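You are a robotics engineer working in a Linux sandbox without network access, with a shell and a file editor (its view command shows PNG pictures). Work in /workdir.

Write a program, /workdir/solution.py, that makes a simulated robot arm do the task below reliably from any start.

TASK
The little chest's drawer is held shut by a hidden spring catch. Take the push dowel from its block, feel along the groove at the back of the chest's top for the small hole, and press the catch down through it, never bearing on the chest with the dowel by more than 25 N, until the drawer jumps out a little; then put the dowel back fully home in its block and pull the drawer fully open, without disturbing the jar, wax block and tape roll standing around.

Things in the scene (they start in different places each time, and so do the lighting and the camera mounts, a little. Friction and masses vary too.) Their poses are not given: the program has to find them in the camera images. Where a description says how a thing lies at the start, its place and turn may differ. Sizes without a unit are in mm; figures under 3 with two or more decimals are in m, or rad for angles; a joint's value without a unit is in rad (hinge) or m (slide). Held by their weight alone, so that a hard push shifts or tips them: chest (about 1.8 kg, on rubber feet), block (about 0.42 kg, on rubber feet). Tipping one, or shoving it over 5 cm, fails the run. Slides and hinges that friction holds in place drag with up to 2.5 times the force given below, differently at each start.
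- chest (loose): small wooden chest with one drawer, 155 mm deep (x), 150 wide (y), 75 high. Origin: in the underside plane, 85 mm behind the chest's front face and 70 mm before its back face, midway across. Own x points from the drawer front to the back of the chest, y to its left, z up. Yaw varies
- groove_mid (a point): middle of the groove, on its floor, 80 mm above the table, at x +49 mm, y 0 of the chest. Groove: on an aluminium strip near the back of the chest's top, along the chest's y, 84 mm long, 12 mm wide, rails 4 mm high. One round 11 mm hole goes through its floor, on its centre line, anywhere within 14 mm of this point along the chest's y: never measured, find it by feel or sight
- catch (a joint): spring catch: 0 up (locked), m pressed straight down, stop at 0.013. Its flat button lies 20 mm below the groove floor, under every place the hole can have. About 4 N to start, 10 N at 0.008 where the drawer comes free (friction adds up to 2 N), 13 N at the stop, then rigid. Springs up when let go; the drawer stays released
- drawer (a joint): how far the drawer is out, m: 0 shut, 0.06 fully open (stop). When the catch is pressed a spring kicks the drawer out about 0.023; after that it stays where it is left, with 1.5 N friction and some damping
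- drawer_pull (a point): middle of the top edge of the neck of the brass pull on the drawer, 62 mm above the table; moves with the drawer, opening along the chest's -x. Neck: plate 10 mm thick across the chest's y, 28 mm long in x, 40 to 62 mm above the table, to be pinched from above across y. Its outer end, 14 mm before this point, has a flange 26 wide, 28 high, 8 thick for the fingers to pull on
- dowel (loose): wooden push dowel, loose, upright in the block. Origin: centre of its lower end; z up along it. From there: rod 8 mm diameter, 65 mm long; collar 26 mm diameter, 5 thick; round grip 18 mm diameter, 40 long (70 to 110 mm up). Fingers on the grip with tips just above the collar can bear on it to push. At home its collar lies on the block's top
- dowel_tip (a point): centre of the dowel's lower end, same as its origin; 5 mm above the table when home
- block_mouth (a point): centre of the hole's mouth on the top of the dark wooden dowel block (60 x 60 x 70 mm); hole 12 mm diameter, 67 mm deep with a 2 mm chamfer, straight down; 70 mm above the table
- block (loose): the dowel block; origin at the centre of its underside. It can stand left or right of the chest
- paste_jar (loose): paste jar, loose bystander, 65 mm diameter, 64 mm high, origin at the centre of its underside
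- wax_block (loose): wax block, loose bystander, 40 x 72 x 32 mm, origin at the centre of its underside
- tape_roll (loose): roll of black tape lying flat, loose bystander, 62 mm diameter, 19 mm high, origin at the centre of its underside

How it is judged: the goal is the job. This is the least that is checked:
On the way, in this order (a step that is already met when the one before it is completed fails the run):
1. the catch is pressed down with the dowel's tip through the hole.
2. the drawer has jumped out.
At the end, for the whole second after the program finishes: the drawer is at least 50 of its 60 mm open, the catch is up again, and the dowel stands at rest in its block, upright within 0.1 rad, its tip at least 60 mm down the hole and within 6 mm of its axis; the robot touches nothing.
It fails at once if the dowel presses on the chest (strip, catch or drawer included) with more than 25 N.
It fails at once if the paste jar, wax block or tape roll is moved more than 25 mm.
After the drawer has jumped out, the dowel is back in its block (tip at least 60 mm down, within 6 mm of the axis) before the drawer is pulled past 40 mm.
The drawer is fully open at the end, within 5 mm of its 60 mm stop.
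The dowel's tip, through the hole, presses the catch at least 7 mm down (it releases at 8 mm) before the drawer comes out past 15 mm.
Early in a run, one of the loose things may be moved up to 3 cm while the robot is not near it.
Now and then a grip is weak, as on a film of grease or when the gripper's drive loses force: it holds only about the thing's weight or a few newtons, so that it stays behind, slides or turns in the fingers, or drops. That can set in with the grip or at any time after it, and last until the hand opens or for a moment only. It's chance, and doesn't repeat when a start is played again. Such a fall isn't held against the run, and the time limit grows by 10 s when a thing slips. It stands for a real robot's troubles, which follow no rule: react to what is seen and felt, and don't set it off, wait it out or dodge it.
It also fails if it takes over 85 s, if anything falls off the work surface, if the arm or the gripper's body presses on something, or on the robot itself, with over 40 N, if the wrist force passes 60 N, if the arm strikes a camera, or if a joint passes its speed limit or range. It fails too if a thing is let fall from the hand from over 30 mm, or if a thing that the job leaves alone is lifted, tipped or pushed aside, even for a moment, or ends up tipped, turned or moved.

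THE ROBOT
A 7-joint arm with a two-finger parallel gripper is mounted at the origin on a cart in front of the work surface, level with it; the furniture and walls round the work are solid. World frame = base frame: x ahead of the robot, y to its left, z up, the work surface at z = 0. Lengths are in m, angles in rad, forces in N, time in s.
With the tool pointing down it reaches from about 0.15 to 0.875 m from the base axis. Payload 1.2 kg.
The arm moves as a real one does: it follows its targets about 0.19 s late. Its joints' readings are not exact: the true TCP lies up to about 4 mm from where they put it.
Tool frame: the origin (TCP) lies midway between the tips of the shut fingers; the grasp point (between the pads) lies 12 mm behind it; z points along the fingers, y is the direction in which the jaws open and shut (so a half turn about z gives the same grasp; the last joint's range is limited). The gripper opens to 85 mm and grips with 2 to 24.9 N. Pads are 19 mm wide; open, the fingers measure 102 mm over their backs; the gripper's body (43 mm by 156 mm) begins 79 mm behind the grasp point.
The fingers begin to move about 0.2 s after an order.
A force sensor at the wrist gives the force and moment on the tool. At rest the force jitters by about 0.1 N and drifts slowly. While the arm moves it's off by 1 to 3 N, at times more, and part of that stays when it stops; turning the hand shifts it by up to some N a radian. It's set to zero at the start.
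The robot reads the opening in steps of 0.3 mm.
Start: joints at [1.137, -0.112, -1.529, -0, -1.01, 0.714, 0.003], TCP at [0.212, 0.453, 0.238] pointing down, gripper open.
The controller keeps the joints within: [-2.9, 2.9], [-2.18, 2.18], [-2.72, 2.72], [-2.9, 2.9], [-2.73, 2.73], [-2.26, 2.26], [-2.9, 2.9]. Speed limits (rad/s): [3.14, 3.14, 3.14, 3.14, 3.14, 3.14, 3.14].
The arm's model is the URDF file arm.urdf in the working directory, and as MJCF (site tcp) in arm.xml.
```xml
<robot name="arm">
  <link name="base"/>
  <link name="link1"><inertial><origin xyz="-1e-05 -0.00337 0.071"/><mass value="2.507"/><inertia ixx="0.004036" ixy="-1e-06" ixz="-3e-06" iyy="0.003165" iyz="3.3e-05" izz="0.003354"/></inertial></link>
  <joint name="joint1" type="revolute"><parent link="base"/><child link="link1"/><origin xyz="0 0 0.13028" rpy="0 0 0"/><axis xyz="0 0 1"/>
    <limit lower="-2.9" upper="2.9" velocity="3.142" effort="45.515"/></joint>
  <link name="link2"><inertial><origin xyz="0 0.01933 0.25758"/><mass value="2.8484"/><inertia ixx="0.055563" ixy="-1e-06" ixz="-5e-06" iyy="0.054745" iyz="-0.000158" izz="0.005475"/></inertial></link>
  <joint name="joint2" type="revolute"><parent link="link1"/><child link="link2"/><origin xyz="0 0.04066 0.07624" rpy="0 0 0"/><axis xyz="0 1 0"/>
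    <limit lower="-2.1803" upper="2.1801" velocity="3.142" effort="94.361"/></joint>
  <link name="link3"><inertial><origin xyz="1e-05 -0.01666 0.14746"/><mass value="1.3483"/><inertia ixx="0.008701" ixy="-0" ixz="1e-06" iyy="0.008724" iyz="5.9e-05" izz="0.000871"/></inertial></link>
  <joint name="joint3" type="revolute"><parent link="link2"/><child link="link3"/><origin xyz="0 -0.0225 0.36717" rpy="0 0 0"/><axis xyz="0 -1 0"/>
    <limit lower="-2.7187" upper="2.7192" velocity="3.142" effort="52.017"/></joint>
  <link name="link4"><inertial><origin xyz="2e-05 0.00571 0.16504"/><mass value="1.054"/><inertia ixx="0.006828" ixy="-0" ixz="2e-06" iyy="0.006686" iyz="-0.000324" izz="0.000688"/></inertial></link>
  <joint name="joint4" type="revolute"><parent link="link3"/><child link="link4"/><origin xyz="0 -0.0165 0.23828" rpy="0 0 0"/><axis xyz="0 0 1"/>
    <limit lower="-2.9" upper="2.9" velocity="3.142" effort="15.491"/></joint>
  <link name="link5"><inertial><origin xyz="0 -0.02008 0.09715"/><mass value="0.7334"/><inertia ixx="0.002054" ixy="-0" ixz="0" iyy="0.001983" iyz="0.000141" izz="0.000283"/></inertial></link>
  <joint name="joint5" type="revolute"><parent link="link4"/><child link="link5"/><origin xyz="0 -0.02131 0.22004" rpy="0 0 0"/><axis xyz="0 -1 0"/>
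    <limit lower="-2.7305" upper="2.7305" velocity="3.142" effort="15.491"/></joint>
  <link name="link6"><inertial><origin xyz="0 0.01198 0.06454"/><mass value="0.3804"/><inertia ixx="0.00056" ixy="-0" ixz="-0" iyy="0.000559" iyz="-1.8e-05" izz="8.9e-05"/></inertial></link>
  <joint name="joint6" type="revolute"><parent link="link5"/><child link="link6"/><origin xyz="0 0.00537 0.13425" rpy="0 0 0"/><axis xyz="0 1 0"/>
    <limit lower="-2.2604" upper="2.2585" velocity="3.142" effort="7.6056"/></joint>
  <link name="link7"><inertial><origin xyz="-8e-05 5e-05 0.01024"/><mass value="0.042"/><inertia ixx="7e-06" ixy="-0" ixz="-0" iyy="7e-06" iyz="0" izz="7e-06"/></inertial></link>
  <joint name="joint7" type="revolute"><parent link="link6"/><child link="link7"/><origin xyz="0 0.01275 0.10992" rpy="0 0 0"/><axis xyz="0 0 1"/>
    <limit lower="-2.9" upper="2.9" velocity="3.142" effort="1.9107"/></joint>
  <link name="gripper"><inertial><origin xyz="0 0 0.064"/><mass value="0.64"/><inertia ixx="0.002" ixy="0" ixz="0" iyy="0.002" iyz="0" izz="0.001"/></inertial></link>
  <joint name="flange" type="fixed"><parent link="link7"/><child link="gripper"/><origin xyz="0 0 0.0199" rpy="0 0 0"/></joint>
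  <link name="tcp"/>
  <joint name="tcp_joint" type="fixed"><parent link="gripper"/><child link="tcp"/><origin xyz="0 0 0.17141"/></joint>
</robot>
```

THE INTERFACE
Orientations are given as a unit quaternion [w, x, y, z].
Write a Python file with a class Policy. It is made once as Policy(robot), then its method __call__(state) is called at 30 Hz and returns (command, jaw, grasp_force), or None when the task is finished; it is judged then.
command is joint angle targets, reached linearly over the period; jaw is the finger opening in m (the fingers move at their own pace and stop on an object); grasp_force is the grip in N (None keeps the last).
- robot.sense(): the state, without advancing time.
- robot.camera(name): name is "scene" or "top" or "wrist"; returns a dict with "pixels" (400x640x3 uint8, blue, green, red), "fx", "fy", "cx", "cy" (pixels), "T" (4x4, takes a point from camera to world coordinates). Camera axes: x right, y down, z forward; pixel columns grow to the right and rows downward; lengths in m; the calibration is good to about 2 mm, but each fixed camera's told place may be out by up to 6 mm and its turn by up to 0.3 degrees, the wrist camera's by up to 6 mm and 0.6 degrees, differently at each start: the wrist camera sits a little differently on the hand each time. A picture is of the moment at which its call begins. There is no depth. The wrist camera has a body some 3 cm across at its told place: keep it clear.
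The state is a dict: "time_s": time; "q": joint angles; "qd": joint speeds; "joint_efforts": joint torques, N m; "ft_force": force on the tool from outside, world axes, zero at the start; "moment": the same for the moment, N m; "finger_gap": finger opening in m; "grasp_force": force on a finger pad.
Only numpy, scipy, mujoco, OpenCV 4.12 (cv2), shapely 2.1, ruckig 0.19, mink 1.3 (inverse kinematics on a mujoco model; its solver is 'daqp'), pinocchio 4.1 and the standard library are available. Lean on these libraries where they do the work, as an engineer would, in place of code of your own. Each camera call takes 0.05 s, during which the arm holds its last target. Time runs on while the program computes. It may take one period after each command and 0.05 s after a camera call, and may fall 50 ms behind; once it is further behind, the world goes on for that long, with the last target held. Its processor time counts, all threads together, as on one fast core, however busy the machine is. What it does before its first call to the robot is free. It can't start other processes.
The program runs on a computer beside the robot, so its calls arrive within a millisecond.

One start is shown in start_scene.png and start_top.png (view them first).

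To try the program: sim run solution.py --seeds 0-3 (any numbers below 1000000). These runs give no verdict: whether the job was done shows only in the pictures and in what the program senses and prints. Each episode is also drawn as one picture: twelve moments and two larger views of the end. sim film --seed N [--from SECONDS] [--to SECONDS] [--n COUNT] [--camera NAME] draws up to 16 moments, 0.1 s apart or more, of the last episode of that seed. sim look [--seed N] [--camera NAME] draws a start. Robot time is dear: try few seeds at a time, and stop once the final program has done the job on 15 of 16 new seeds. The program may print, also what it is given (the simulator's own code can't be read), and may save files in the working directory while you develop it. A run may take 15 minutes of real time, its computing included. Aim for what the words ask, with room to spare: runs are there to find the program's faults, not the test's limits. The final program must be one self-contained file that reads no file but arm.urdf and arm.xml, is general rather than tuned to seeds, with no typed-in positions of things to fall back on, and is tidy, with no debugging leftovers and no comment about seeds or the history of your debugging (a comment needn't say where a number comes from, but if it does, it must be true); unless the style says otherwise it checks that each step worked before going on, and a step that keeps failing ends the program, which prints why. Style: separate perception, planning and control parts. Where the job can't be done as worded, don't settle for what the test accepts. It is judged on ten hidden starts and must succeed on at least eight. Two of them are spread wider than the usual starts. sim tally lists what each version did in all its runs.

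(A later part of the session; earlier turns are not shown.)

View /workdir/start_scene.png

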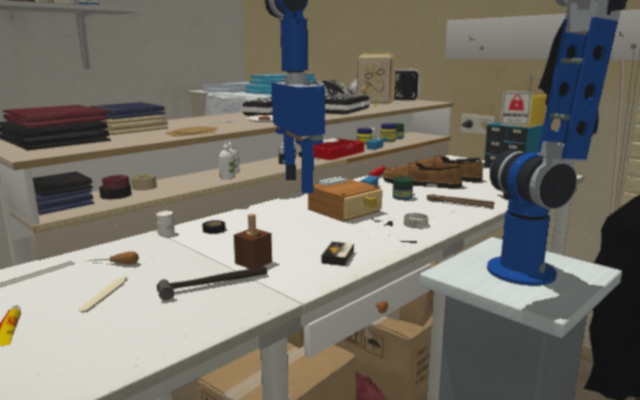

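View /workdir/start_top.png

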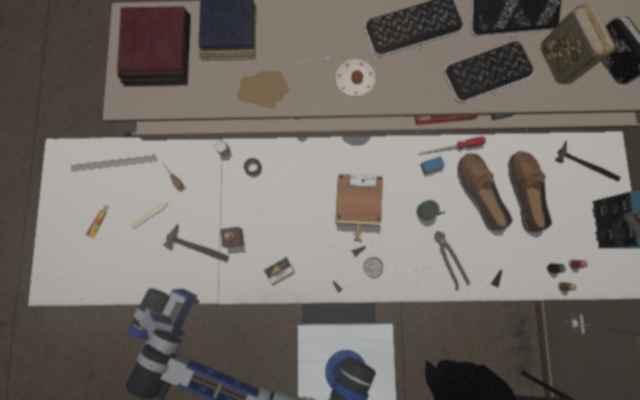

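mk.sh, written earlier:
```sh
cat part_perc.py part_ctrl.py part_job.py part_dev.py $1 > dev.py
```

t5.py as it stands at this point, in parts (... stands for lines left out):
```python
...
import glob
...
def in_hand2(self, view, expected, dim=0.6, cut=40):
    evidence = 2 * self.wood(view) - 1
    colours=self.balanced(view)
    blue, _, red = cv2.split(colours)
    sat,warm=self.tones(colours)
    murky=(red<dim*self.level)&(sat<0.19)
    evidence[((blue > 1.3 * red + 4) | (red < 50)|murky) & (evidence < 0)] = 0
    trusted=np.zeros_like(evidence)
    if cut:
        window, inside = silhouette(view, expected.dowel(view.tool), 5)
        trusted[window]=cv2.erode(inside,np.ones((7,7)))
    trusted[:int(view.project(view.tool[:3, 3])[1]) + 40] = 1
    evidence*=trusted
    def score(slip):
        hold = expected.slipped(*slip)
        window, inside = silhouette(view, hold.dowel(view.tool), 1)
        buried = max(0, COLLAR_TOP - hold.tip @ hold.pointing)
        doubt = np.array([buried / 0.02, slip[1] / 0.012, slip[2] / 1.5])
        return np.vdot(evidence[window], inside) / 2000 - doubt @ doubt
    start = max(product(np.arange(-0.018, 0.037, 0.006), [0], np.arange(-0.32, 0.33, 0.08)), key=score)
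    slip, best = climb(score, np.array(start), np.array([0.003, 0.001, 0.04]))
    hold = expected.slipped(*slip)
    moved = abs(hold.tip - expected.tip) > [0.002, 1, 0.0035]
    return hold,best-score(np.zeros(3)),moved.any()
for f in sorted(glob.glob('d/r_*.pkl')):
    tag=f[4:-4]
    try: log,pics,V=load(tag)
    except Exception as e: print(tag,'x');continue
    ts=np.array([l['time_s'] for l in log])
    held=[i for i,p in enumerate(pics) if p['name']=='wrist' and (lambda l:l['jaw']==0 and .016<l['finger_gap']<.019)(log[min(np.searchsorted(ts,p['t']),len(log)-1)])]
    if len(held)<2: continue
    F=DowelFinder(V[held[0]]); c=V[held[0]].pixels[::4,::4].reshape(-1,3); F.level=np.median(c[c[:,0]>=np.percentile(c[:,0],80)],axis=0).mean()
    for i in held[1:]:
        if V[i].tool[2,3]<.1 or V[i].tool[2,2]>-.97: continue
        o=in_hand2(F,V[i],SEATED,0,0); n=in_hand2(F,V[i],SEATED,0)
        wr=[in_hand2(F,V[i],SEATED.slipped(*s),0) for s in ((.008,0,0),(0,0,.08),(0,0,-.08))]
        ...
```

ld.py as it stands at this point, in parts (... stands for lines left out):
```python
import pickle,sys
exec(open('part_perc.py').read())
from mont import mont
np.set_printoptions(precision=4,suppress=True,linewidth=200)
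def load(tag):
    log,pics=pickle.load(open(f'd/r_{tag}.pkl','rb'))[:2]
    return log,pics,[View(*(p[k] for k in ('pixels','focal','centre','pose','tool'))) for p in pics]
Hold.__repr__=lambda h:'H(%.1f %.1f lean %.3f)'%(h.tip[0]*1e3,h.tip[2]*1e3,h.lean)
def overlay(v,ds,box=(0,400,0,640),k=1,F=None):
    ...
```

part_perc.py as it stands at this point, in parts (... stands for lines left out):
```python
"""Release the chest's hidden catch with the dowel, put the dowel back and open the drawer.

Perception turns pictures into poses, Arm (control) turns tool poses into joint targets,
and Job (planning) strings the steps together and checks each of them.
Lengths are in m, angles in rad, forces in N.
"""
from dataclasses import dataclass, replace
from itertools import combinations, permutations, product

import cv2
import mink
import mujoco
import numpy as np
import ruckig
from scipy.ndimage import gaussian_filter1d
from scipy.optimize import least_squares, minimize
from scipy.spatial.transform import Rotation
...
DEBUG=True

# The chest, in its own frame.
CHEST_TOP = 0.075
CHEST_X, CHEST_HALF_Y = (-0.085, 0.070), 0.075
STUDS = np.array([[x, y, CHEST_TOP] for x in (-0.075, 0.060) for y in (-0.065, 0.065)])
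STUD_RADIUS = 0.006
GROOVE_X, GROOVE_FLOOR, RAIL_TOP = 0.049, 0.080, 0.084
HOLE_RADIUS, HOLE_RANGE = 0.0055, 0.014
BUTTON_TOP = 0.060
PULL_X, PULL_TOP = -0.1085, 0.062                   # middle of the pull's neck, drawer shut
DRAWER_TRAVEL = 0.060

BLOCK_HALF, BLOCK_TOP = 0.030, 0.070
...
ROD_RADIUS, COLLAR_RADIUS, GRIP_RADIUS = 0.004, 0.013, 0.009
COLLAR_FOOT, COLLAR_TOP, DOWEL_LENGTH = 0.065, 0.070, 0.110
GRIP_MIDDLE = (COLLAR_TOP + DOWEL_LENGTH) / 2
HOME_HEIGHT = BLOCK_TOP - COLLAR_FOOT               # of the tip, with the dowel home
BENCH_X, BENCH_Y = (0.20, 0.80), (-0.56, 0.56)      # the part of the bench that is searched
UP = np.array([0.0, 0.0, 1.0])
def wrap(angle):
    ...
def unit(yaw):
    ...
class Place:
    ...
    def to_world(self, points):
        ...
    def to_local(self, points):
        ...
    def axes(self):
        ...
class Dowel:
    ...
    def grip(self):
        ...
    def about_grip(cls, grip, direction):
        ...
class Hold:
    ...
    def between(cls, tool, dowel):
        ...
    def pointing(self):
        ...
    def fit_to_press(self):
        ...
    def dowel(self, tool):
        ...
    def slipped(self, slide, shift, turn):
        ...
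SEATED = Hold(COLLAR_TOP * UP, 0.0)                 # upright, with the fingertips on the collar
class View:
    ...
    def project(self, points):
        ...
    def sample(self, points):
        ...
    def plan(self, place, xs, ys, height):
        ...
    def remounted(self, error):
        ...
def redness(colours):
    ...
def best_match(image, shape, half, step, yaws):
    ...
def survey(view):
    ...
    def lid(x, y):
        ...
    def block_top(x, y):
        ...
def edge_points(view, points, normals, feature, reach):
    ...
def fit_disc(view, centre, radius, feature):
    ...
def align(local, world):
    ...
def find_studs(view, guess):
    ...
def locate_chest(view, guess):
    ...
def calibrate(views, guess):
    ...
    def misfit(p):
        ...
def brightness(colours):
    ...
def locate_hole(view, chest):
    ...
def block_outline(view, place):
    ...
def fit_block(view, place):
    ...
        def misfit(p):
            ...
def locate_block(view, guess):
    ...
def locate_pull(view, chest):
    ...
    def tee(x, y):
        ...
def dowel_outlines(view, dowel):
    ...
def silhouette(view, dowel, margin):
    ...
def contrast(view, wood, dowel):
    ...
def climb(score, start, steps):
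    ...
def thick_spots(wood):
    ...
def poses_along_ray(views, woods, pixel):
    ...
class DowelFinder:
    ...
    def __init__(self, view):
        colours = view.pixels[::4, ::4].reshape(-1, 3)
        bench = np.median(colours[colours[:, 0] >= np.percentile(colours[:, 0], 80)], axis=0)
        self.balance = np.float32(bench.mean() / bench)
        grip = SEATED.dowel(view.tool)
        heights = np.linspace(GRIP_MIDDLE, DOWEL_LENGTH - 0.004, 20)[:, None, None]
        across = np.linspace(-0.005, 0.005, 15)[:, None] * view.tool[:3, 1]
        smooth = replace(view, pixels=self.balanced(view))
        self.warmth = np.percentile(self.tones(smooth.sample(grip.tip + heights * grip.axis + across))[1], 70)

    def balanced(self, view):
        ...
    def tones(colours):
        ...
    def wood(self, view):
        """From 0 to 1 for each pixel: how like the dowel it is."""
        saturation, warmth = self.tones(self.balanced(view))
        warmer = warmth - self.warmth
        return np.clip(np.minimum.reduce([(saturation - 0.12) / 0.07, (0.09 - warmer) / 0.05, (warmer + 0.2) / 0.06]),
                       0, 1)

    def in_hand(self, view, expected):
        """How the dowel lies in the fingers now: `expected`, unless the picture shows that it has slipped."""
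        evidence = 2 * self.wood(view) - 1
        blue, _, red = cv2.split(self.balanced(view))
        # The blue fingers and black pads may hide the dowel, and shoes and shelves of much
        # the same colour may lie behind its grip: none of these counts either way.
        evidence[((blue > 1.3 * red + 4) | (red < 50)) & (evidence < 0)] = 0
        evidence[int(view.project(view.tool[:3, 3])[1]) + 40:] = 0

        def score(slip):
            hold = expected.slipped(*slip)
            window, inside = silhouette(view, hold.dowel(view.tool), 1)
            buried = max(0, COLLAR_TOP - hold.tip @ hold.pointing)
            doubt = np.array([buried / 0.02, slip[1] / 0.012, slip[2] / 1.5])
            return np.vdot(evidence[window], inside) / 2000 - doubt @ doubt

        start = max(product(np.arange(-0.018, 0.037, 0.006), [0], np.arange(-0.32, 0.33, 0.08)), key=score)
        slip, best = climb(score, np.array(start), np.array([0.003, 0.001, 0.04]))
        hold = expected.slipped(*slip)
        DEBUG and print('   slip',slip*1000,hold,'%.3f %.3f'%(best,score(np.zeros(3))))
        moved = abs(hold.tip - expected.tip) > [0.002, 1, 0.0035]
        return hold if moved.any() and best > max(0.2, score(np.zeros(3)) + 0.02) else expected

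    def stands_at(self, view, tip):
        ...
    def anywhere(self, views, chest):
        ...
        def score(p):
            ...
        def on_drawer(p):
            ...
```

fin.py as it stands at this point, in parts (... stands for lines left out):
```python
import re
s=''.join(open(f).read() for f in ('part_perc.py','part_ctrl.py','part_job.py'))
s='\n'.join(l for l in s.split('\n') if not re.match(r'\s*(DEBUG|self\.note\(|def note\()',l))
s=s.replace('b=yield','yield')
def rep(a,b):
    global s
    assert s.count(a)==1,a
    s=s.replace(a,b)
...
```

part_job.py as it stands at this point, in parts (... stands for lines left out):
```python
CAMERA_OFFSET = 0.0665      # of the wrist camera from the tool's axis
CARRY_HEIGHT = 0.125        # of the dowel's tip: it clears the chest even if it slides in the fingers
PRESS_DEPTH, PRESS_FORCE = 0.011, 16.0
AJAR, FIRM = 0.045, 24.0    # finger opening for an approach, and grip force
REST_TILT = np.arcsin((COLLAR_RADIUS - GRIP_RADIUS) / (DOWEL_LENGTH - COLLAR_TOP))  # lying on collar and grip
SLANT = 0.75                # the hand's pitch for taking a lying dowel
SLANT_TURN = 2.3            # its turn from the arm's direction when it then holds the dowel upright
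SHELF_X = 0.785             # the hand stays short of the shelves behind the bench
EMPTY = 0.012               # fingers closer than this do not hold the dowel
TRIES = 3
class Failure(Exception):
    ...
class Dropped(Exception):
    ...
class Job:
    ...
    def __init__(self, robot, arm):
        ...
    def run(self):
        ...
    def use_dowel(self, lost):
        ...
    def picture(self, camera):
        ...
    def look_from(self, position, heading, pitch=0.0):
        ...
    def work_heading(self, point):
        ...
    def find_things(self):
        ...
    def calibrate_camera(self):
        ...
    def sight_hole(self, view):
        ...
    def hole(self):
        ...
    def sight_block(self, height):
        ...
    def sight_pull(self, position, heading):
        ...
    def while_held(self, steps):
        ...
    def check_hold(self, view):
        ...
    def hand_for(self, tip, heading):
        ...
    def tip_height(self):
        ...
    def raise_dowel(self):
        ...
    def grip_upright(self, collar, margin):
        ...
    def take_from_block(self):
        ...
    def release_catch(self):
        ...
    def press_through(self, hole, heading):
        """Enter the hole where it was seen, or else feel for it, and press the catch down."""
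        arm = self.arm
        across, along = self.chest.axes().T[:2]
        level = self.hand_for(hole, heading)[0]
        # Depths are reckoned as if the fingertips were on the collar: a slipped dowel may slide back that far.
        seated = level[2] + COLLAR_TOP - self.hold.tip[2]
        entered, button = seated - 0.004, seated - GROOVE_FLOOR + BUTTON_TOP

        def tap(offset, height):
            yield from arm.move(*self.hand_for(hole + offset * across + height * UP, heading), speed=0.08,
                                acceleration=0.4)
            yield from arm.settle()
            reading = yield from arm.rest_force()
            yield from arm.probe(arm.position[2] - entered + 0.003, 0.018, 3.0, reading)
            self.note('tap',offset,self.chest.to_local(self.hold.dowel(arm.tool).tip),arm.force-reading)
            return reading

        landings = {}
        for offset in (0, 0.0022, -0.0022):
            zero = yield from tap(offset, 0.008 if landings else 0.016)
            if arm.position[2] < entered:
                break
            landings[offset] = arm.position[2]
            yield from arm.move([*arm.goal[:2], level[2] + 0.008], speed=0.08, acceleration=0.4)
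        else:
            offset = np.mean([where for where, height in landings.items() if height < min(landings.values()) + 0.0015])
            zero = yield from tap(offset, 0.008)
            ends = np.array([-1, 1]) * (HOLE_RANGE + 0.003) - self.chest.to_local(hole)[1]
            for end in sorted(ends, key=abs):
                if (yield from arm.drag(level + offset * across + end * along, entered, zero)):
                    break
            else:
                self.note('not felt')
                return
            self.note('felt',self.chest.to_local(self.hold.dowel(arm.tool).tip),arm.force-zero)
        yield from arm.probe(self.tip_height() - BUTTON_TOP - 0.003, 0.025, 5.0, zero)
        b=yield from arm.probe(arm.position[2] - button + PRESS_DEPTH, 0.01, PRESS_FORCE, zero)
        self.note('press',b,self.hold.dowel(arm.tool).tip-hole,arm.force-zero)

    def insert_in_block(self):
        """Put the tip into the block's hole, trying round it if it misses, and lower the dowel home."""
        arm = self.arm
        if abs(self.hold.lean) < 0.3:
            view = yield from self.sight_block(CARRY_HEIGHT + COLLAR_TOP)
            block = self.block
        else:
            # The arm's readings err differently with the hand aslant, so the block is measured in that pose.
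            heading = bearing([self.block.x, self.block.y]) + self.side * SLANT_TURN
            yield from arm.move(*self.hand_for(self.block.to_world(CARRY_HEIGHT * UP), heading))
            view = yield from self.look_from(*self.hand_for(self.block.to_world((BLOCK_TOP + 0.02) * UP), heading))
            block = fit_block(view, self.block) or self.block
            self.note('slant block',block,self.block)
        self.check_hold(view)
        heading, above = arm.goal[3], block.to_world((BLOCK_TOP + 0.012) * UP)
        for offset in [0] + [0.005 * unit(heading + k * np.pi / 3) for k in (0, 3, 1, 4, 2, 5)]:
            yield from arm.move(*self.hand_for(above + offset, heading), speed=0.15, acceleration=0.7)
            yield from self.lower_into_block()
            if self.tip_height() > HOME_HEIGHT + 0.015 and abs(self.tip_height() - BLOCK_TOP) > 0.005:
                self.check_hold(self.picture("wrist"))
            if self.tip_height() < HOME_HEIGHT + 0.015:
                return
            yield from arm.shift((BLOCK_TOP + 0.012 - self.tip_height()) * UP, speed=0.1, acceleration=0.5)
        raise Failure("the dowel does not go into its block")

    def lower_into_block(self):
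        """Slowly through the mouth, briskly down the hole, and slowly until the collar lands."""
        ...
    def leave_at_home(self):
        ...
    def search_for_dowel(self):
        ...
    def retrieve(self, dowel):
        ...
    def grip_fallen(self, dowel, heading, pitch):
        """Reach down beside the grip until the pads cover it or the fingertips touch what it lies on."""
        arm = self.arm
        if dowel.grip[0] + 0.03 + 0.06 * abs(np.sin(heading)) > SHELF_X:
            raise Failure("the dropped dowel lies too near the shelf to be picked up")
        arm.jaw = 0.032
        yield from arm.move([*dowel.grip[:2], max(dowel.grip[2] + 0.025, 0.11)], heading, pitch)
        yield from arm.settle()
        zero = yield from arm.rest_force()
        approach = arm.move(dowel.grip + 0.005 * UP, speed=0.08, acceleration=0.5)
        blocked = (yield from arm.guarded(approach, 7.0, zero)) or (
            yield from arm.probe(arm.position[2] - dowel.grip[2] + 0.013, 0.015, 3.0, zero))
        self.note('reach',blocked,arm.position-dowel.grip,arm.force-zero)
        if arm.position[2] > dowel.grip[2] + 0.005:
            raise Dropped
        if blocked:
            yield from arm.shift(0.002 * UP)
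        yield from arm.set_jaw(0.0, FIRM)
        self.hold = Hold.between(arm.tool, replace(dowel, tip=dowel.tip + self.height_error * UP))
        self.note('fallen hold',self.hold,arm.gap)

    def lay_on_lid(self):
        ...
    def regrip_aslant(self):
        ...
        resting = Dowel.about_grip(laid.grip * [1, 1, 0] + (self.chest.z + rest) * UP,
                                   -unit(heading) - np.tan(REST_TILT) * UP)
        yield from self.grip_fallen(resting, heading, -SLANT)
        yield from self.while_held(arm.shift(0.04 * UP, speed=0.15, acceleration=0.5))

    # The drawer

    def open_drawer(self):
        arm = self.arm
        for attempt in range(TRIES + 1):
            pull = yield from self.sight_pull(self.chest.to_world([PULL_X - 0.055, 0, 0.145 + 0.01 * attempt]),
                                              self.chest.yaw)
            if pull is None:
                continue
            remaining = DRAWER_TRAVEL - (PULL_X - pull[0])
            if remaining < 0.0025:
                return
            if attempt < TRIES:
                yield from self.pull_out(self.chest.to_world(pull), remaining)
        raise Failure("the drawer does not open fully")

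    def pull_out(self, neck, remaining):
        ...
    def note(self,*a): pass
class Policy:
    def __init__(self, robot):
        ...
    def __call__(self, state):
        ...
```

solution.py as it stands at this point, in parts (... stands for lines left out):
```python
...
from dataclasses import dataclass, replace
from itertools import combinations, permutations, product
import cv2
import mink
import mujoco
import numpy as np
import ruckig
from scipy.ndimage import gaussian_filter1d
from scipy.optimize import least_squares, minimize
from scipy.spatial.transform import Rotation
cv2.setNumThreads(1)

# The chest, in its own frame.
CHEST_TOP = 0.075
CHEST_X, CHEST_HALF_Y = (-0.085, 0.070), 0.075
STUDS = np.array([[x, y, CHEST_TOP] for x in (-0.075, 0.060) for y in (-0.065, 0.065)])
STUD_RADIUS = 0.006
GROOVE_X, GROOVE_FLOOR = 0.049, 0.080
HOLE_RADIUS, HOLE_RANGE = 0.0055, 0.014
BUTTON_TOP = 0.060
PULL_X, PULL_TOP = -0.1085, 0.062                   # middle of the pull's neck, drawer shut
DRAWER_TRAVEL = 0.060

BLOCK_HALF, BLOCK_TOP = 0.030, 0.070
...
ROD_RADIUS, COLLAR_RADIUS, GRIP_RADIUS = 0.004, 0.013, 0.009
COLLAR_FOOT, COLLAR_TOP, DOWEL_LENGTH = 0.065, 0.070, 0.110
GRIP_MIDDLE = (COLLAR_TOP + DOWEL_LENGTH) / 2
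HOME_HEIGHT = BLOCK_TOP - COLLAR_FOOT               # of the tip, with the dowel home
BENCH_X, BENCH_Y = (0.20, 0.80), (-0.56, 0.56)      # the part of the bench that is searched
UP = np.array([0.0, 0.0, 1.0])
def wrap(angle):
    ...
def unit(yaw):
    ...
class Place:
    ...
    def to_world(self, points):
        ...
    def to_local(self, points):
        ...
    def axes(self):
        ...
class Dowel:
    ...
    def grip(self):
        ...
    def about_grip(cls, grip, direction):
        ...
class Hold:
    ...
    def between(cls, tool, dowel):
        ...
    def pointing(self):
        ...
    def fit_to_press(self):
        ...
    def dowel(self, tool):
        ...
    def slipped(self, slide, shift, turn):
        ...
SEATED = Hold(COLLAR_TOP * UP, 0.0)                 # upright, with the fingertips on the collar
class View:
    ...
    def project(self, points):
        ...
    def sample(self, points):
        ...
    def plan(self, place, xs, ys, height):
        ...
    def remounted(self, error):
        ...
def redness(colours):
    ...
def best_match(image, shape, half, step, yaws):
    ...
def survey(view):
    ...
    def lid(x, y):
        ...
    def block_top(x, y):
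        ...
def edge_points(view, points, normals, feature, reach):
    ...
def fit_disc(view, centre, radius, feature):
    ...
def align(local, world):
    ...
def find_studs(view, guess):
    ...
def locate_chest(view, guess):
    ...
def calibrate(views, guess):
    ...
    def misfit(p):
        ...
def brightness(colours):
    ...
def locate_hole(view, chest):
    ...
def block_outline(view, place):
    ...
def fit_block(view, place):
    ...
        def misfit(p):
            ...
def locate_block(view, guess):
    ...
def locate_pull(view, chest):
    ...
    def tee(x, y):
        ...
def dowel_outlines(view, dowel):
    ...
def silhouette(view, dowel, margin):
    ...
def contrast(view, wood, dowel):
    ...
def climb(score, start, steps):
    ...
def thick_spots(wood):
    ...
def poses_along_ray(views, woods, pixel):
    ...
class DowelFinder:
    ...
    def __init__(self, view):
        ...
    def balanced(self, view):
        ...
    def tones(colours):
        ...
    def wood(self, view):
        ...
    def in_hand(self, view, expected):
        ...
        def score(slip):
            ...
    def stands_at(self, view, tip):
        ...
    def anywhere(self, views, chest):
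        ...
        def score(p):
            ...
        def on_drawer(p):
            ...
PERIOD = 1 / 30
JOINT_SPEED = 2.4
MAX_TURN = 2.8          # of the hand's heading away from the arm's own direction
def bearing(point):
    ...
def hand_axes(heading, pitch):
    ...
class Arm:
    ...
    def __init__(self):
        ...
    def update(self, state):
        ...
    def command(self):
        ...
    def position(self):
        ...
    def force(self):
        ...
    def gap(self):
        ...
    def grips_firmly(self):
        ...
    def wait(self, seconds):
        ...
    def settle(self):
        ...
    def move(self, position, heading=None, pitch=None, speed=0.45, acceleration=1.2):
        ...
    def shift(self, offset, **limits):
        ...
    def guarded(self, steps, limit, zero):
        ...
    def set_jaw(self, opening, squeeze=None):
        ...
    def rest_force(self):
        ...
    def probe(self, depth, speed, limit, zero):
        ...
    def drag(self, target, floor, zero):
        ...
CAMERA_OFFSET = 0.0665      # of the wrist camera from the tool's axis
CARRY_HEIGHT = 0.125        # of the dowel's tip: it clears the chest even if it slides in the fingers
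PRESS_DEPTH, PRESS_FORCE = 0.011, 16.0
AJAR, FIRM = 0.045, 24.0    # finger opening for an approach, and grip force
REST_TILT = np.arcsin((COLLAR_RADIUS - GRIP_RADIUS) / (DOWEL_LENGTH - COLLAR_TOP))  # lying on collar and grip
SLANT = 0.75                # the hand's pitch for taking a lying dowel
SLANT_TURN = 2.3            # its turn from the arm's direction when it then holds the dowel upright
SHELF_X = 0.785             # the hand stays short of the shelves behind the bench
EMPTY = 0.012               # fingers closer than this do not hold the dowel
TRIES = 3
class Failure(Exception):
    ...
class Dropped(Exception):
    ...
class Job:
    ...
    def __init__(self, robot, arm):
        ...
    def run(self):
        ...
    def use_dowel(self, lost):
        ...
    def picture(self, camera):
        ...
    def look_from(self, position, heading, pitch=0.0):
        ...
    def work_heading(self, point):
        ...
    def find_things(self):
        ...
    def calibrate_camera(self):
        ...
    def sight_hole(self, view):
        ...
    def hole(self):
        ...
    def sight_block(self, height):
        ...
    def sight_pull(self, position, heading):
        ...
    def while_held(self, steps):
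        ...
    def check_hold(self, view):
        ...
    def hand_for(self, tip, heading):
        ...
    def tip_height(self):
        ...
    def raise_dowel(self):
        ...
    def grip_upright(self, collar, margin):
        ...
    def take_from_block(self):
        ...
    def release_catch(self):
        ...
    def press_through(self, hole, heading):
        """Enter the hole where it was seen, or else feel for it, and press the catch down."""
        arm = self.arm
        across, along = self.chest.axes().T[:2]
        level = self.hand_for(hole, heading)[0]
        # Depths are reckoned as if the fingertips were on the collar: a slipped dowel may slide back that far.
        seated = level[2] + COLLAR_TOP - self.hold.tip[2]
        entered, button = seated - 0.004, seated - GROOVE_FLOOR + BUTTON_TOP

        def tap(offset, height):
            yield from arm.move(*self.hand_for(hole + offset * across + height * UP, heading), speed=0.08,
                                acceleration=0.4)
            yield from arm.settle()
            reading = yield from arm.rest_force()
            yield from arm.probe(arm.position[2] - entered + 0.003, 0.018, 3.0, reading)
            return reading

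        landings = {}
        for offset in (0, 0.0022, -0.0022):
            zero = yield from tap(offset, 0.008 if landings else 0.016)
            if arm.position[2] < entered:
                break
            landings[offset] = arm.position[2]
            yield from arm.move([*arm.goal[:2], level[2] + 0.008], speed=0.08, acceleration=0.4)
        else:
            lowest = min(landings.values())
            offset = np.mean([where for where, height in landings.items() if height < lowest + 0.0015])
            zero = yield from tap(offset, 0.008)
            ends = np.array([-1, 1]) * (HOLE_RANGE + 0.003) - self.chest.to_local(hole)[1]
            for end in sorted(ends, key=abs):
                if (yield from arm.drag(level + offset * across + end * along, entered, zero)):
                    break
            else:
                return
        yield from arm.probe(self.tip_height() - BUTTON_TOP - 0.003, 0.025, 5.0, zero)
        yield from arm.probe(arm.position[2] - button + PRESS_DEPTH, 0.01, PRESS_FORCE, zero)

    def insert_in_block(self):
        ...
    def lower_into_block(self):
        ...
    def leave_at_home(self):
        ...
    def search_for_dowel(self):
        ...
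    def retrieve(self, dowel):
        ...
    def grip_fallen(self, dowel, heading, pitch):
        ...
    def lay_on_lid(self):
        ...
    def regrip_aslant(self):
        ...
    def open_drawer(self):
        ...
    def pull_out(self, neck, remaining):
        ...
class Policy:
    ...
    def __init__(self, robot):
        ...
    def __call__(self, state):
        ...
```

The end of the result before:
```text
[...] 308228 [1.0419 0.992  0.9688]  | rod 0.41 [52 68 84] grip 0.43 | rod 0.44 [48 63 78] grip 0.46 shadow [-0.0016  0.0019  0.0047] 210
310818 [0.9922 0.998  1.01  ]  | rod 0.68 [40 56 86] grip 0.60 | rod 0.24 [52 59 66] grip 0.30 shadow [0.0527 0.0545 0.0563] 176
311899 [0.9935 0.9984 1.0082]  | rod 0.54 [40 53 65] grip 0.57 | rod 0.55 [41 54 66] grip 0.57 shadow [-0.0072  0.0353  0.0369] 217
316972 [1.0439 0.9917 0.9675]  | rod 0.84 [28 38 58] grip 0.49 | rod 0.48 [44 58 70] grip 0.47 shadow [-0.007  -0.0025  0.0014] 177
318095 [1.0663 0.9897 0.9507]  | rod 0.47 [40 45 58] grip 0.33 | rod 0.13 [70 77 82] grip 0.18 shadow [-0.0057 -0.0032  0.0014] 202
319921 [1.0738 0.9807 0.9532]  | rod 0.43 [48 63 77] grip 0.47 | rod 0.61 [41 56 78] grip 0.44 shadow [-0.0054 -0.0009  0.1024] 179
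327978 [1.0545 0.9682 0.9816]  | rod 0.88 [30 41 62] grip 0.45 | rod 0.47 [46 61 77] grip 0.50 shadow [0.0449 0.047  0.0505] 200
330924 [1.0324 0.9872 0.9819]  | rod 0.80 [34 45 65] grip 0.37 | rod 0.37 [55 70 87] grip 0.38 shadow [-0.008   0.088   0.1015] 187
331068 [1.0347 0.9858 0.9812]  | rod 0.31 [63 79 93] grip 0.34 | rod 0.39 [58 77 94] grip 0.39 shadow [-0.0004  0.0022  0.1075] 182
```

```bash
cd /workdir; sed -i 's/murky=(red<dim\*self.level)&(sat<0.19)/murky=(blue<dim*self.level)\&(sat<0.19)/; s/n=in_hand2(F,V\[i\],SEATED,0)/n=in_hand2(F,V[i],SEATED,.45)/; s/SEATED.slipped(\*s),0)/SEATED.slipped(*s),.45)/' t5.py; python t5.py
```

```text
304764 7 old H(0.4 70.8 lean 0.001) 0.005   new H(0.0 70.7 lean -0.000) 0.003   | (1 72 0.13) (0 71 0.13) (0 70 0.15)
304764 8 old H(0.9 70.5 lean 0.010) 0.006   new H(1.0 70.5 lean 0.008) 0.005   | (2 71 0.14) (2 71 0.08) (1 71 0.17)
307055 7 old H(0.8 71.6 lean 0.011) 0.004   new H(0.4 71.0 lean 0.005) 0.005   | (1 72 0.11) (1 72 0.12) (-0 69 0.12)
307055 14 old H(-1.8 69.1 lean -0.026) 0.007   new H(-1.9 69.4 lean -0.023) 0.009   | (-1 71 0.11) (-1 69 0.11) (-2 69 0.10)
307055 15 old H(-1.7 71.3 lean -0.024) 0.016   new H(-1.9 70.5 lean -0.025) 0.015   | (-2 71 0.10) (-2 69 0.14) (-2 70 0.09)
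307055 16 old H(-0.7 69.8 lean -0.012) 0.003   new H(-1.7 69.8 lean -0.022) 0.004   | (-1 71 0.11) (-0 71 0.10) (-1 70 0.10)
308228 7 old H(0.3 75.0 lean -0.003) 0.025 * new H(-1.4 71.2 lean -0.012) 0.038   | (-1 73 0.06) (-1 72 0.18) (-1 71 0.07)
308228 8 old H(-0.4 71.3 lean -0.008) 0.008   new H(-0.9 70.0 lean -0.005) 0.021   | (-1 71 0.09) (-1 70 0.16) (-1 70 0.10)
310818 7 old H(0.4 70.3 lean 0.002) 0.004   new H(0.5 70.4 lean 0.004) 0.003   | (1 72 0.13) (1 71 0.10) (0 70 0.17)
311899 7 old H(-0.6 71.7 lean -0.006) 0.025   new H(-0.6 70.9 lean -0.004) 0.024   | (-1 71 0.09) (-1 71 0.18) (-1 70 0.10)
311899 8 old H(0.0 71.0 lean 0.001) 0.006   new H(-0.1 71.1 lean -0.001) 0.008   | (-0 71 0.11) (0 71 0.15) (-0 71 0.13)
316972 7 old H(0.4 72.0 lean 0.004) 0.008   new H(-0.5 70.1 lean -0.002) 0.010   | (0 72 0.09) (0 71 0.14) (-0 71 0.10)
316972 8 old H(-21.8 62.1 lean -0.262) 0.147 * new H(-21.8 62.1 lean -0.263) 0.147 * | (-21 64 0.17) (-21 65 0.26) (-58 33 0.29)
316972 9 old H(-0.1 71.3 lean -0.002) 0.014   new H(-0.2 71.2 lean 0.001) 0.015   | (-0 71 0.09) (0 72 0.15) (0 72 0.12)
318095 7 old H(12.6 80.0 lean 0.133) 0.110 * new H(2.6 70.7 lean 0.039) 0.018   | (7 76 0.11) (3 72 0.05) (3 71 0.21)
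318095 8 old H(8.8 75.3 lean 0.101) 0.050 * new H(1.3 71.6 lean 0.019) 0.012   | (4 73 0.10) (2 70 0.06) (1 72 0.16)
318095 9 old H(-0.6 71.7 lean -0.007) 0.033   new H(-0.3 72.8 lean -0.002) 0.034   | (-1 71 0.07) (-1 71 0.17) (-0 72 0.15)
319921 7 old H(4.3 73.6 lean 0.044) 0.038 * new H(4.5 73.4 lean 0.045) 0.080 * | (4 73 0.17) (3 71 0.07) (4 71 0.27)
319921 8 old H(4.1 72.2 lean 0.044) 0.040 * new H(4.6 73.4 lean 0.048) 0.090 * | (4 72 0.17) (4 73 0.08) (4 72 0.30)
319921 9 old H(2.3 85.3 lean 0.044) 0.207 * new H(2.0 88.3 lean 0.026) 0.799 * | (3 87 0.39) (3 86 0.85) (3 86 0.88)
319921 10 old H(-1.0 85.8 lean 0.013) 0.306 * new H(-1.1 87.9 lean 0.001) 0.875 * | (-1 88 0.45) (-0 88 0.91) (-2 86 0.87)
327978 7 old H(0.0 70.4 lean 0.000) 0.003   new H(-0.2 70.6 lean -0.002) 0.001   | (1 72 0.12) (0 71 0.14) (-0 69 0.14)
327978 8 old H(0.2 75.2 lean -0.001) 0.041 * new H(-0.2 72.6 lean 0.001) 0.060   | (0 74 0.05) (-1 72 0.20) (-0 73 0.16)
327978 9 old H(-0.2 71.7 lean 0.001) 0.032   new H(0.5 72.6 lean 0.010) 0.070   | (0 73 0.07) (0 74 0.19) (0 73 0.20)
330924 7 old H(-0.4 71.0 lean -0.004) 0.005   new H(-0.8 70.2 lean -0.006) 0.009   | (-1 70 0.10) (-0 71 0.14) (-1 70 0.10)
330924 8 old H(-42.4 76.9 lean -0.464) 0.367 * new H(-41.6 71.6 lean -0.473) 0.515 * | (-42 56 0.22) (-22 78 0.47) (-40 71 0.48)
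330924 9 old H(-0.7 75.5 lean -0.001) 0.097 * new H(-3.2 71.0 lean -0.024) 0.082 * | (0 78 0.00) (-2 72 0.24) (-4 70 0.03)
331068 10 old H(-0.4 71.5 lean -0.003) 0.020   new H(-0.5 71.6 lean -0.005) 0.021   | (-0 72 0.08) (-0 72 0.17) (-1 70 0.09)
331068 11 old H(-0.1 70.6 lean -0.002) 0.003   new H(-0.6 69.8 lean -0.003) 0.011   | (-0 71 0.10) (-1 70 0.14) (-0 71 0.11)
```

```bash
cd /workdir; python - <<'E'
def edit(f,*pairs):
    s=open(f).read()
    for a,b in pairs:
        assert s.count(a)==1,a
        s=s.replace(a,b)
    open(f,'w').write(s)
edit('part_perc.py',
("GROOVE_X, GROOVE_FLOOR, RAIL_TOP = 0.049, 0.080, 0.084","GROOVE_X, GROOVE_FLOOR = 0.049, 0.080"),
("import combinations, permutations","import combinations, cycle, permutations"),
("        self.balance = np.float32(bench.mean() / bench)\n","        self.bench_level = bench.mean()\n        self.balance = np.float32(self.bench_level / bench)\n"),
('''    def in_hand(self, view, expected):
        """How the dowel lies in the fingers now: `expected`, unless the picture shows that it has slipped."""
        evidence = 2 * self.wood(view) - 1
        blue, _, red = cv2.split(self.balanced(view))
        # The blue fingers and black pads may hide the dowel, and shoes and shelves of much
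        # the same colour may lie behind its grip: none of these counts either way.
        evidence[((blue > 1.3 * red + 4) | (red < 50)) & (evidence < 0)] = 0
        evidence[int(view.project(view.tool[:3, 3])[1]) + 40:] = 0
''','''    def evidence(self, view, expected):
        """From -1 to 1 for each pixel: whether it shows the held dowel; 0 where that cannot be told."""
        evidence = 2 * self.wood(view) - 1
        colours = self.balanced(view)
        blue, _, red = cv2.split(colours)
        # The blue fingers and black pads may hide the dowel, and in shade it may lose its colour.
        hidden = (blue > 1.3 * red + 4) | (red < 50)
        murky = (blue < 0.45 * self.bench_level) & (self.tones(colours)[0] < 0.19)
        evidence[(hidden | murky) & (evidence < 0)] = 0
        # Things of much the same colour may lie behind its grip: there, only the grip's own place counts.
        trusted = np.zeros_like(evidence)
        window, inside = silhouette(view, expected.dowel(view.tool), 5)
        trusted[window] = cv2.erode(inside, np.ones((7, 7)))
        trusted[:int(view.project(view.tool[:3, 3])[1]) + 40] = 1
        return evidence * trusted

    def in_hand(self, view, expected):
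        """How the dowel lies in the fingers now: `expected`, unless the picture shows that it has slipped."""
        evidence = self.evidence(view, expected)
'''),
("score(np.zeros(3)) + 0.02)","score(np.zeros(3)) + 0.035)"))
edit('part_job.py',
("    def open_drawer(self):\n        arm = self.arm\n","    def open_drawer(self):\n"),
("            offset = np.mean([where for where, height in landings.items() if height < min(landings.values()) + 0.0015])\n",
"            lowest = min(landings.values())\n            offset = np.mean([where for where, height in landings.items() if height < lowest + 0.0015])\n"),
("""        for offset in [0] + [0.005 * unit(heading + k * np.pi / 3) for k in (0, 3, 1, 4, 2, 5)]:
""","""        offset, ring = 0, cycle(0.005 * unit(heading + k * np.pi / 3) for k in (0, 3, 1, 4, 2, 5))
        for _ in range(3 * TRIES):
            aimed_with = self.hold
"""),
("""acceleration=0.5)
        raise Failure("the dowel does not go""","""acceleration=0.5)
            yield from arm.settle()
            self.check_hold(self.picture("wrist"))
            offset = next(ring) if self.hold is aimed_with else 0
        raise Failure("the dowel does not go"""))
E
cat > hooks3.py <<'E'
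def tag(): return int(PICS[0]['pose'][0,3]*1e6) if PICS else 0
T=[]
_n=Job.note
def nt(s,*a):
    _n(s,*a)
    if tag()==304764 and a[0]=='press' and not T: T.append(s.arm.state['time_s']+2.3); print('DROP at',T)
Job.note=nt
_cmd=Arm.command
def cmd(s):
    q,j,f=_cmd(s)
    if T and T[0]<s.state['time_s']<T[0]+.3: j=0.024
    return q,j,f
Arm.command=cmd
_ch=Job.check_hold; N=[0]
def ch(s,v):
    _ch(s,v); N[0]+=1
    if tag()==327978 and N[0]==2: s.hold=SEATED.slipped(0,0,-0.1); print('false hold',s.hold)
Job.check_hold=ch
E
sh mk.sh hooks3.py; for s in 206 16-17; do sim run dev.py --seeds $s | grep -v -e drawn -e printed -e ' hole P' -e survey -e ' cal '; done
```

```text
seed 206: ran (41.84 s, 0.06 s of it while the program computed)
  peaks (forces smoothed over 0.04 s; joint_speed as a share of its limit): {'wrist_N': 13.36, 'joint_speed': 0.72}
    8.1 #5 block P(0.5653 -0.1823 yaw 0.2924 z -0.0000)
    11.1 #5 seated True [-0.     -0.0002  0.0007] [-0.1052 -0.1348  2.3571]
       slip [ 0.802  -0.892  38.7863] H(2.6 70.7 lean 0.039) 2.057 2.039
    14.1 #7 hold H(0.0 70.0 lean 0.000) 0.017442 30.21195131354034
    17.0 #7 tap 0 [0.0488 0.0067 0.0736] [ 0.5624 -0.1628 -0.0354]
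    19.8 #7 press False [ 0.0043 -0.0012 -0.0304] [-0.6981 -0.3582 12.0603]
    22.0 #8 pull P(0.5737 -0.0206 yaw -0.0846 z -0.0000) [-0.1295  0.0005  0.062 ]
    23.5 #9 block P(0.5654 -0.1827 yaw 0.2903 z -0.0000)
       slip [ 7.4589 -0.1053 50.1521] H(4.4 77.3 lean 0.050) 2.001 1.720
    23.5 #9 hold H(4.4 77.3 lean 0.050) 0.017748 10.079532712697983
    28.4 #9 home [ 0.0006 -0.0007 -0.0017] [ 0.0106 -0.25    3.8876]
       stands 0.8232417
    33.0 #11 pull P(0.5731 -0.0202 yaw -0.0850 z -0.0000) [-0.1295  0.      0.062 ]
    35.9 #11 grip 0.009792 [-0.1304  0.0002  0.0469]
    38.1 #11 stop False [5.1001 0.256  5.5135] [-0.1687  0.0003  0.0468]
    40.5 #12 pull P(0.5731 -0.0202 yaw -0.0854 z -0.0000) [-0.1675  0.      0.062 ]
    tag 318095
    grip dips at [16.6]
1 run
seed 16: ran (53.36 s, 2.27 s of it while the program computed)
  peaks (forces smoothed over 0.04 s; joint_speed as a share of its limit): {'wrist_N': 12.96, 'joint_speed': 0.57}
    8.2 #5 block P(0.3842 -0.2213 yaw 0.2761 z 0.0009)
    11.4 #5 seated True [-0.     -0.     -0.0001] [0.1101 0.3622 2.0204]
    The grip on the dowel is weak; taking a new one.
    13.2 #6 home [ 0.0017 -0.0043  0.0049] [-0.4715 -0.2738  4.3558]
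    15.9 #6 seated True [ 0.0003 -0.     -0.    ] [0.1952 0.0677 2.2433]
    The grip on the dowel is weak; taking a new one.
    17.3 #7 home [ 0.0019 -0.0017  0.0043] [-0.8328  0.4481  4.1919]
    20.1 #7 seated True [ 0.0002 -0.0001 -0.0001] [0.6406 0.1847 2.9043]
       slip [ 0.8611 -0.1041  1.6428] H(0.0 70.9 lean 0.002) 2.655 2.646
    23.6 #9 hold H(0.0 70.0 lean 0.000) 0.017442 32.13467560708523
    26.2 #9 tap 0 [ 0.0488 -0.0062  0.0795] [ 0.5268 -0.5217  3.6732]
    28.1 #9 tap 0.0022 [ 0.0518 -0.0031  0.0831] [0.2199 0.0402 3.8618]
    30.3 #9 tap -0.0022 [ 0.0472 -0.0032  0.0727] [ 0.4375 -0.3319 -0.0865]
    33.2 #9 press False [-0.0006 -0.0002 -0.0311] [-0.4316 -0.1058 10.8494]
    DROP at [35.5333]
    35.4 #10 pull P(0.6592 -0.0629 yaw -0.0824 z 0.0009) [-0.13    0.0005  0.062 ]
    The dowel has slipped out; looking for it.
       dowel [0.3184 0.2934 0.3728 0.2917 0.324  0.3753 0.3281 0.3195] 0.3754695653915405
    39.7 #12 found None
       dowel [0.1486 0.1761 0.2177 0.088  0.3082] 0.30907708406448364
    42.4 #14 found None
       dowel [0.1821 0.0991 0.147  0.2682 0.4138 0.335  0.5926 0.6305] 0.6326148509979248
    45.5 #16 found None
       dowel [0.4247 0.3656 0.2588 0.1936 0.3124 0.2997 0.3392] 0.42571717500686646
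    48.8 #18 found None
       dowel [0.4027 0.3273 0.3232 0.2405 0.3108 0.2673 0.5593 0.3541] 0.5593471527099609
    51.5 #20 found None
    Giving up: the dropped dowel cannot be found.
    tag 304764
    grip dips at [11.8, 16.4, 35.8]
seed 17: ran (50.47 s, 0.08 s of it while the program computed)
  peaks (forces smoothed over 0.04 s; joint_speed as a share of its limit): {'wrist_N': 12.52, 'joint_speed': 0.57}
    8.6 #5 block P(0.4600 0.4071 yaw 0.0792 z 0.0011)
    11.8 #5 seated True [ 0.     -0.     -0.0004] [ 0.1829 -0.1616  2.2053]
    The grip on the dowel is weak; taking a new one.
    13.5 #6 home [0.0035 0.0007 0.0046] [-0.453  -0.3001  3.8039]
    16.4 #6 seated True [ 0.0003 -0.0002 -0.0003] [ 0.3974 -0.1817  2.4139]
       slip [ 1.6003 -0.1161 -3.0732] H(-0.4 71.6 lean -0.003) 2.650 2.621
    20.1 #8 hold H(0.0 70.0 lean 0.000) 0.017442 27.543303910642862
    23.0 #8 tap 0 [0.0489 0.009  0.0725] [-0.1833  0.1357 -0.0651]
    25.6 #8 press False [ 0.0011 -0.0001 -0.0315] [-1.6856  0.1467 11.304 ]
    27.8 #9 pull P(0.5855 -0.0422 yaw -0.0753 z 0.0011) [-0.13    0.0005  0.062 ]
    29.9 #10 block P(0.4604 0.4071 yaw 0.0791 z 0.0011)
       slip [ 1.6595 -0.1397 -4.4584] H(-0.5 71.7 lean -0.004) 2.661 2.626
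    29.9 #10 hold H(0.0 70.0 lean 0.000) 0.017442 27.33897247351706
    false hold H(-9.0 69.6 lean -0.100)
    32.1 #10 home [0.0005 0.0004 0.0698] [-1.3357 -0.9563  5.2811]
       slip [ 1.0409 -0.4017 95.559 ] H(-0.9 71.0 lean -0.004) 2.677 2.554
    33.0 #11 hold H(-0.9 71.0 lean -0.004) 0.017442 27.345645264722407
    37.1 #11 home [ 0.0001 -0.      0.0038] [-1.1793 -0.4146  4.0979]
       stands 0.8905144
    41.7 #13 pull P(0.5851 -0.0430 yaw -0.0763 z 0.0011) [-0.1295  0.      0.062 ]
    44.5 #13 grip 0.009792 [-0.1304  0.0006  0.0459]
    46.7 #13 stop False [5.2931 0.8211 5.0378] [-0.1684  0.0002  0.0457]
    49.1 #14 pull P(0.5851 -0.0430 yaw -0.0763 z 0.0011) [-0.1675 -0.0005  0.062 ]
    tag 327978
    grip dips at [12.3]
2 run
```

```bash
cd /workdir; python -c "
import pickle,cv2,numpy as np
L,P=pickle.load(open('d/r_304764.pkl','rb'))
ims=[P[i]['pixels'] for i in (11,12,15,16,19,20)]
cv2.imwrite('m.png',np.vstack([np.hstack(ims[i:i+2]) for i in (0,2,4)]))
"
```

View /workdir/m.png

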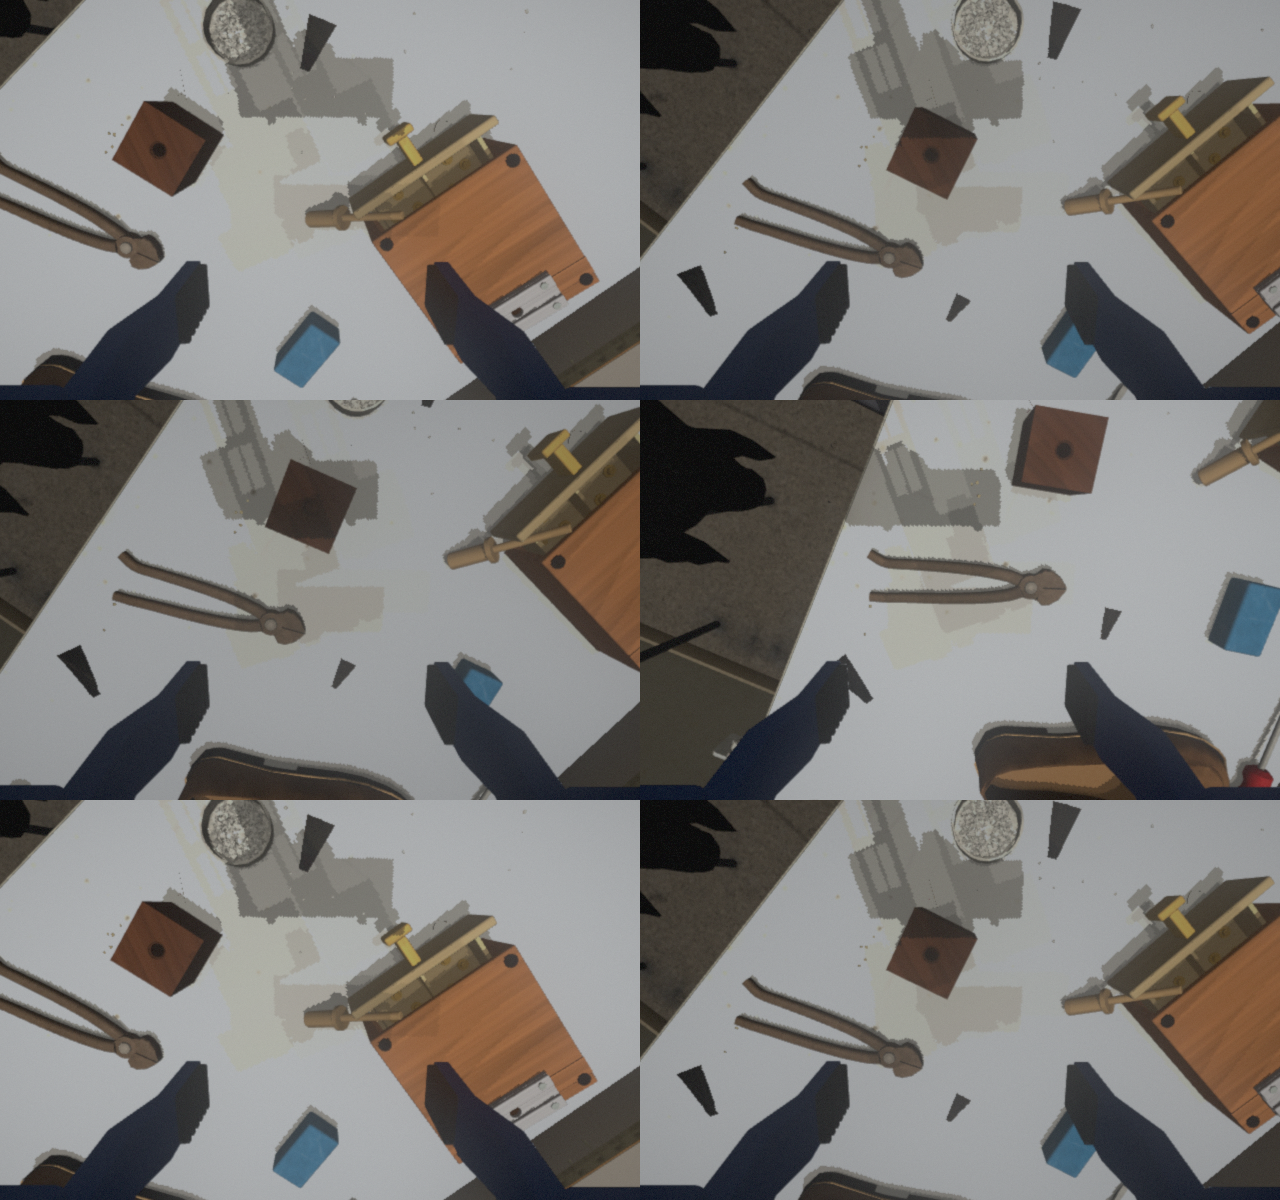

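```bash
cd /workdir; python fin.py; python -m pyflakes solution.py; awk 'length>118{print FNR}' solution.py; grep -n -i -e seed -e debug -e 'note(' solution.py; sim run solution.py --seeds 300-303 | grep -v printed; sim run solution.py --seeds 304-307 | grep -v printed
```

```text
seed 300: ran (40.8 s, 0.05 s of it while the program computed)
  peaks (forces smoothed over 0.04 s; joint_speed as a share of its limit): {'wrist_N': 12.5, 'joint_speed': 0.76}
    Done: the dowel is home and the drawer is seen 59 mm out.
seed 301: stopped at 85.00 s: out of time (85.0 s, 0.05 s of it while the program computed)
  peaks (forces smoothed over 0.04 s; joint_speed as a share of its limit): {'wrist_N': 12.62, 'joint_speed': 0.57}
seed 302: ran (42.04 s, 0.06 s of it while the program computed)
  peaks (forces smoothed over 0.04 s; joint_speed as a share of its limit): {'wrist_N': 12.13, 'joint_speed': 0.57}
    Done: the dowel is home and the drawer is seen 59 mm out.
seed 303: ran (57.6 s, 0.08 s of it while the program computed)
  peaks (forces smoothed over 0.04 s; joint_speed as a share of its limit): {'wrist_N': 12.55, 'joint_speed': 0.57}
    The grip on the dowel is weak; taking a new one.
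    The grip on the dowel is weak; taking a new one.
    Done: the dowel is home and the drawer is seen 59 mm out.
seed 300 drawn, picture: /workdir/pics/film_66_300.png
seed 301 drawn, picture: /workdir/pics/film_66_301.png
seed 302 drawn, picture: /workdir/pics/film_66_302.png
seed 303 drawn, picture: /workdir/pics/film_66_303.png
4 run
seed 304: ran (42.51 s, 0.09 s of it while the program computed)
  peaks (forces smoothed over 0.04 s; joint_speed as a share of its limit): {'wrist_N': 12.12, 'joint_speed': 0.57}
    Done: the dowel is home and the drawer is seen 59 mm out.
seed 305: ran (40.58 s)
  peaks (forces smoothed over 0.04 s; joint_speed as a share of its limit): {'wrist_N': 12.92, 'joint_speed': 0.72}
    Done: the dowel is home and the drawer is seen 58 mm out.
seed 306: ran (40.65 s, 0.07 s of it while the program computed)
  peaks (forces smoothed over 0.04 s; joint_speed as a share of its limit): {'wrist_N': 12.14, 'joint_speed': 0.67}
    Done: the dowel is home and the drawer is seen 59 mm out.
seed 307: ran (41.81 s, 0.09 s of it while the program computed)
  peaks (forces smoothed over 0.04 s; joint_speed as a share of its limit): {'wrist_N': 12.62, 'joint_speed': 0.57}
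    Done: the dowel is home and the drawer is seen 59 mm out.
seed 304 drawn, picture: /workdir/pics/film_70_304.png
seed 305 drawn, picture: /workdir/pics/film_70_305.png
seed 306 drawn, picture: /workdir/pics/film_70_306.png
seed 307 drawn, picture: /workdir/pics/film_70_307.png
4 run
```

View /workdir/pics/film_66_301.png

```bash
cd /workdir; sim film --seed 301 --from 10 --to 34 --n 16 --camera wrist
```

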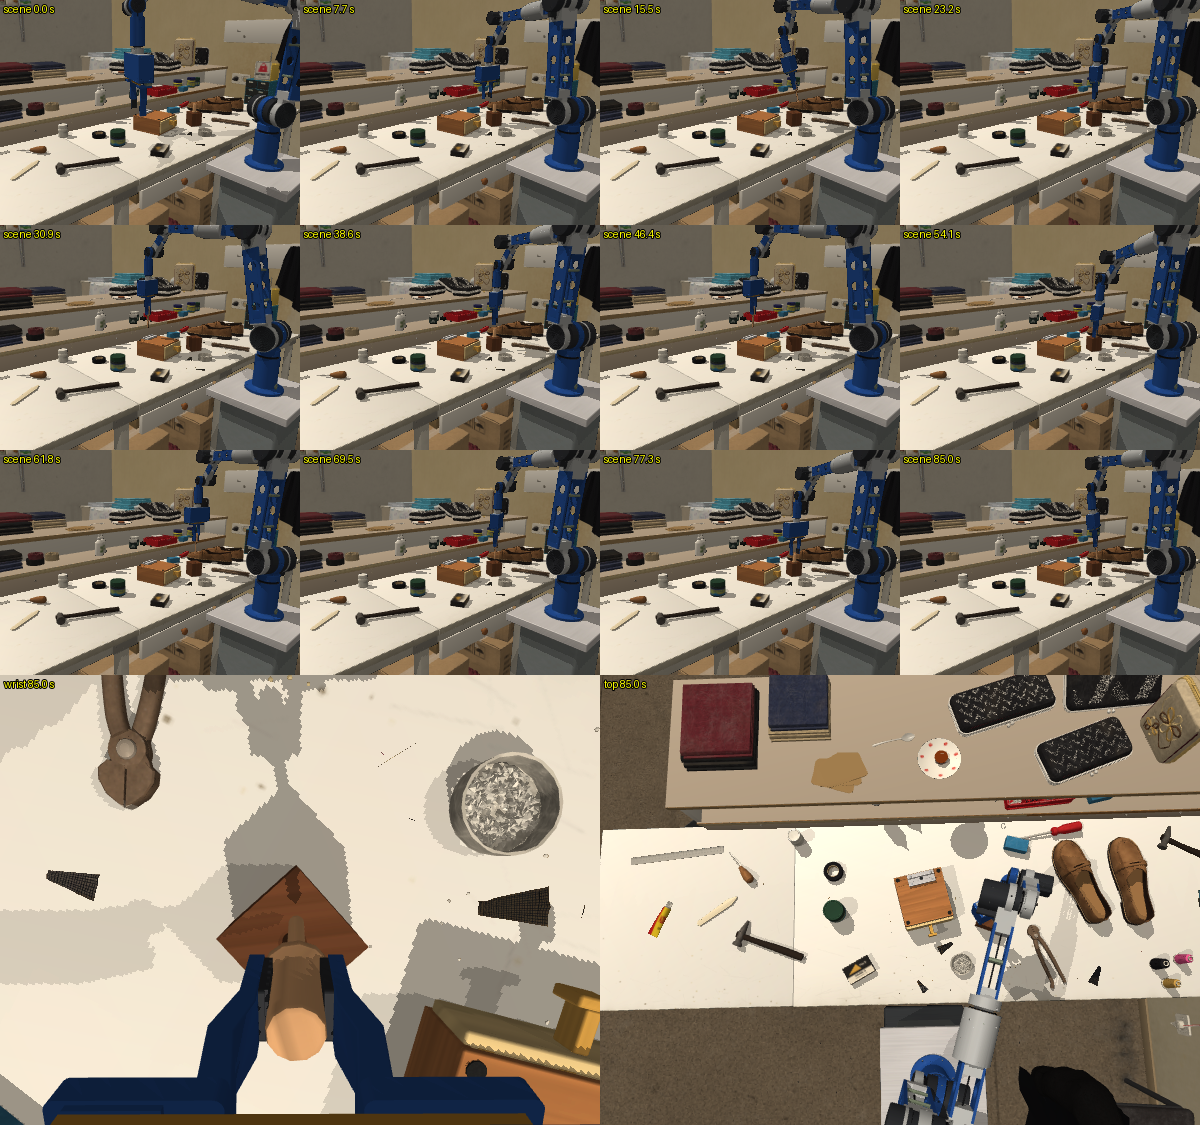

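```text
picture: /workdir/pics/part_3_301.png
```

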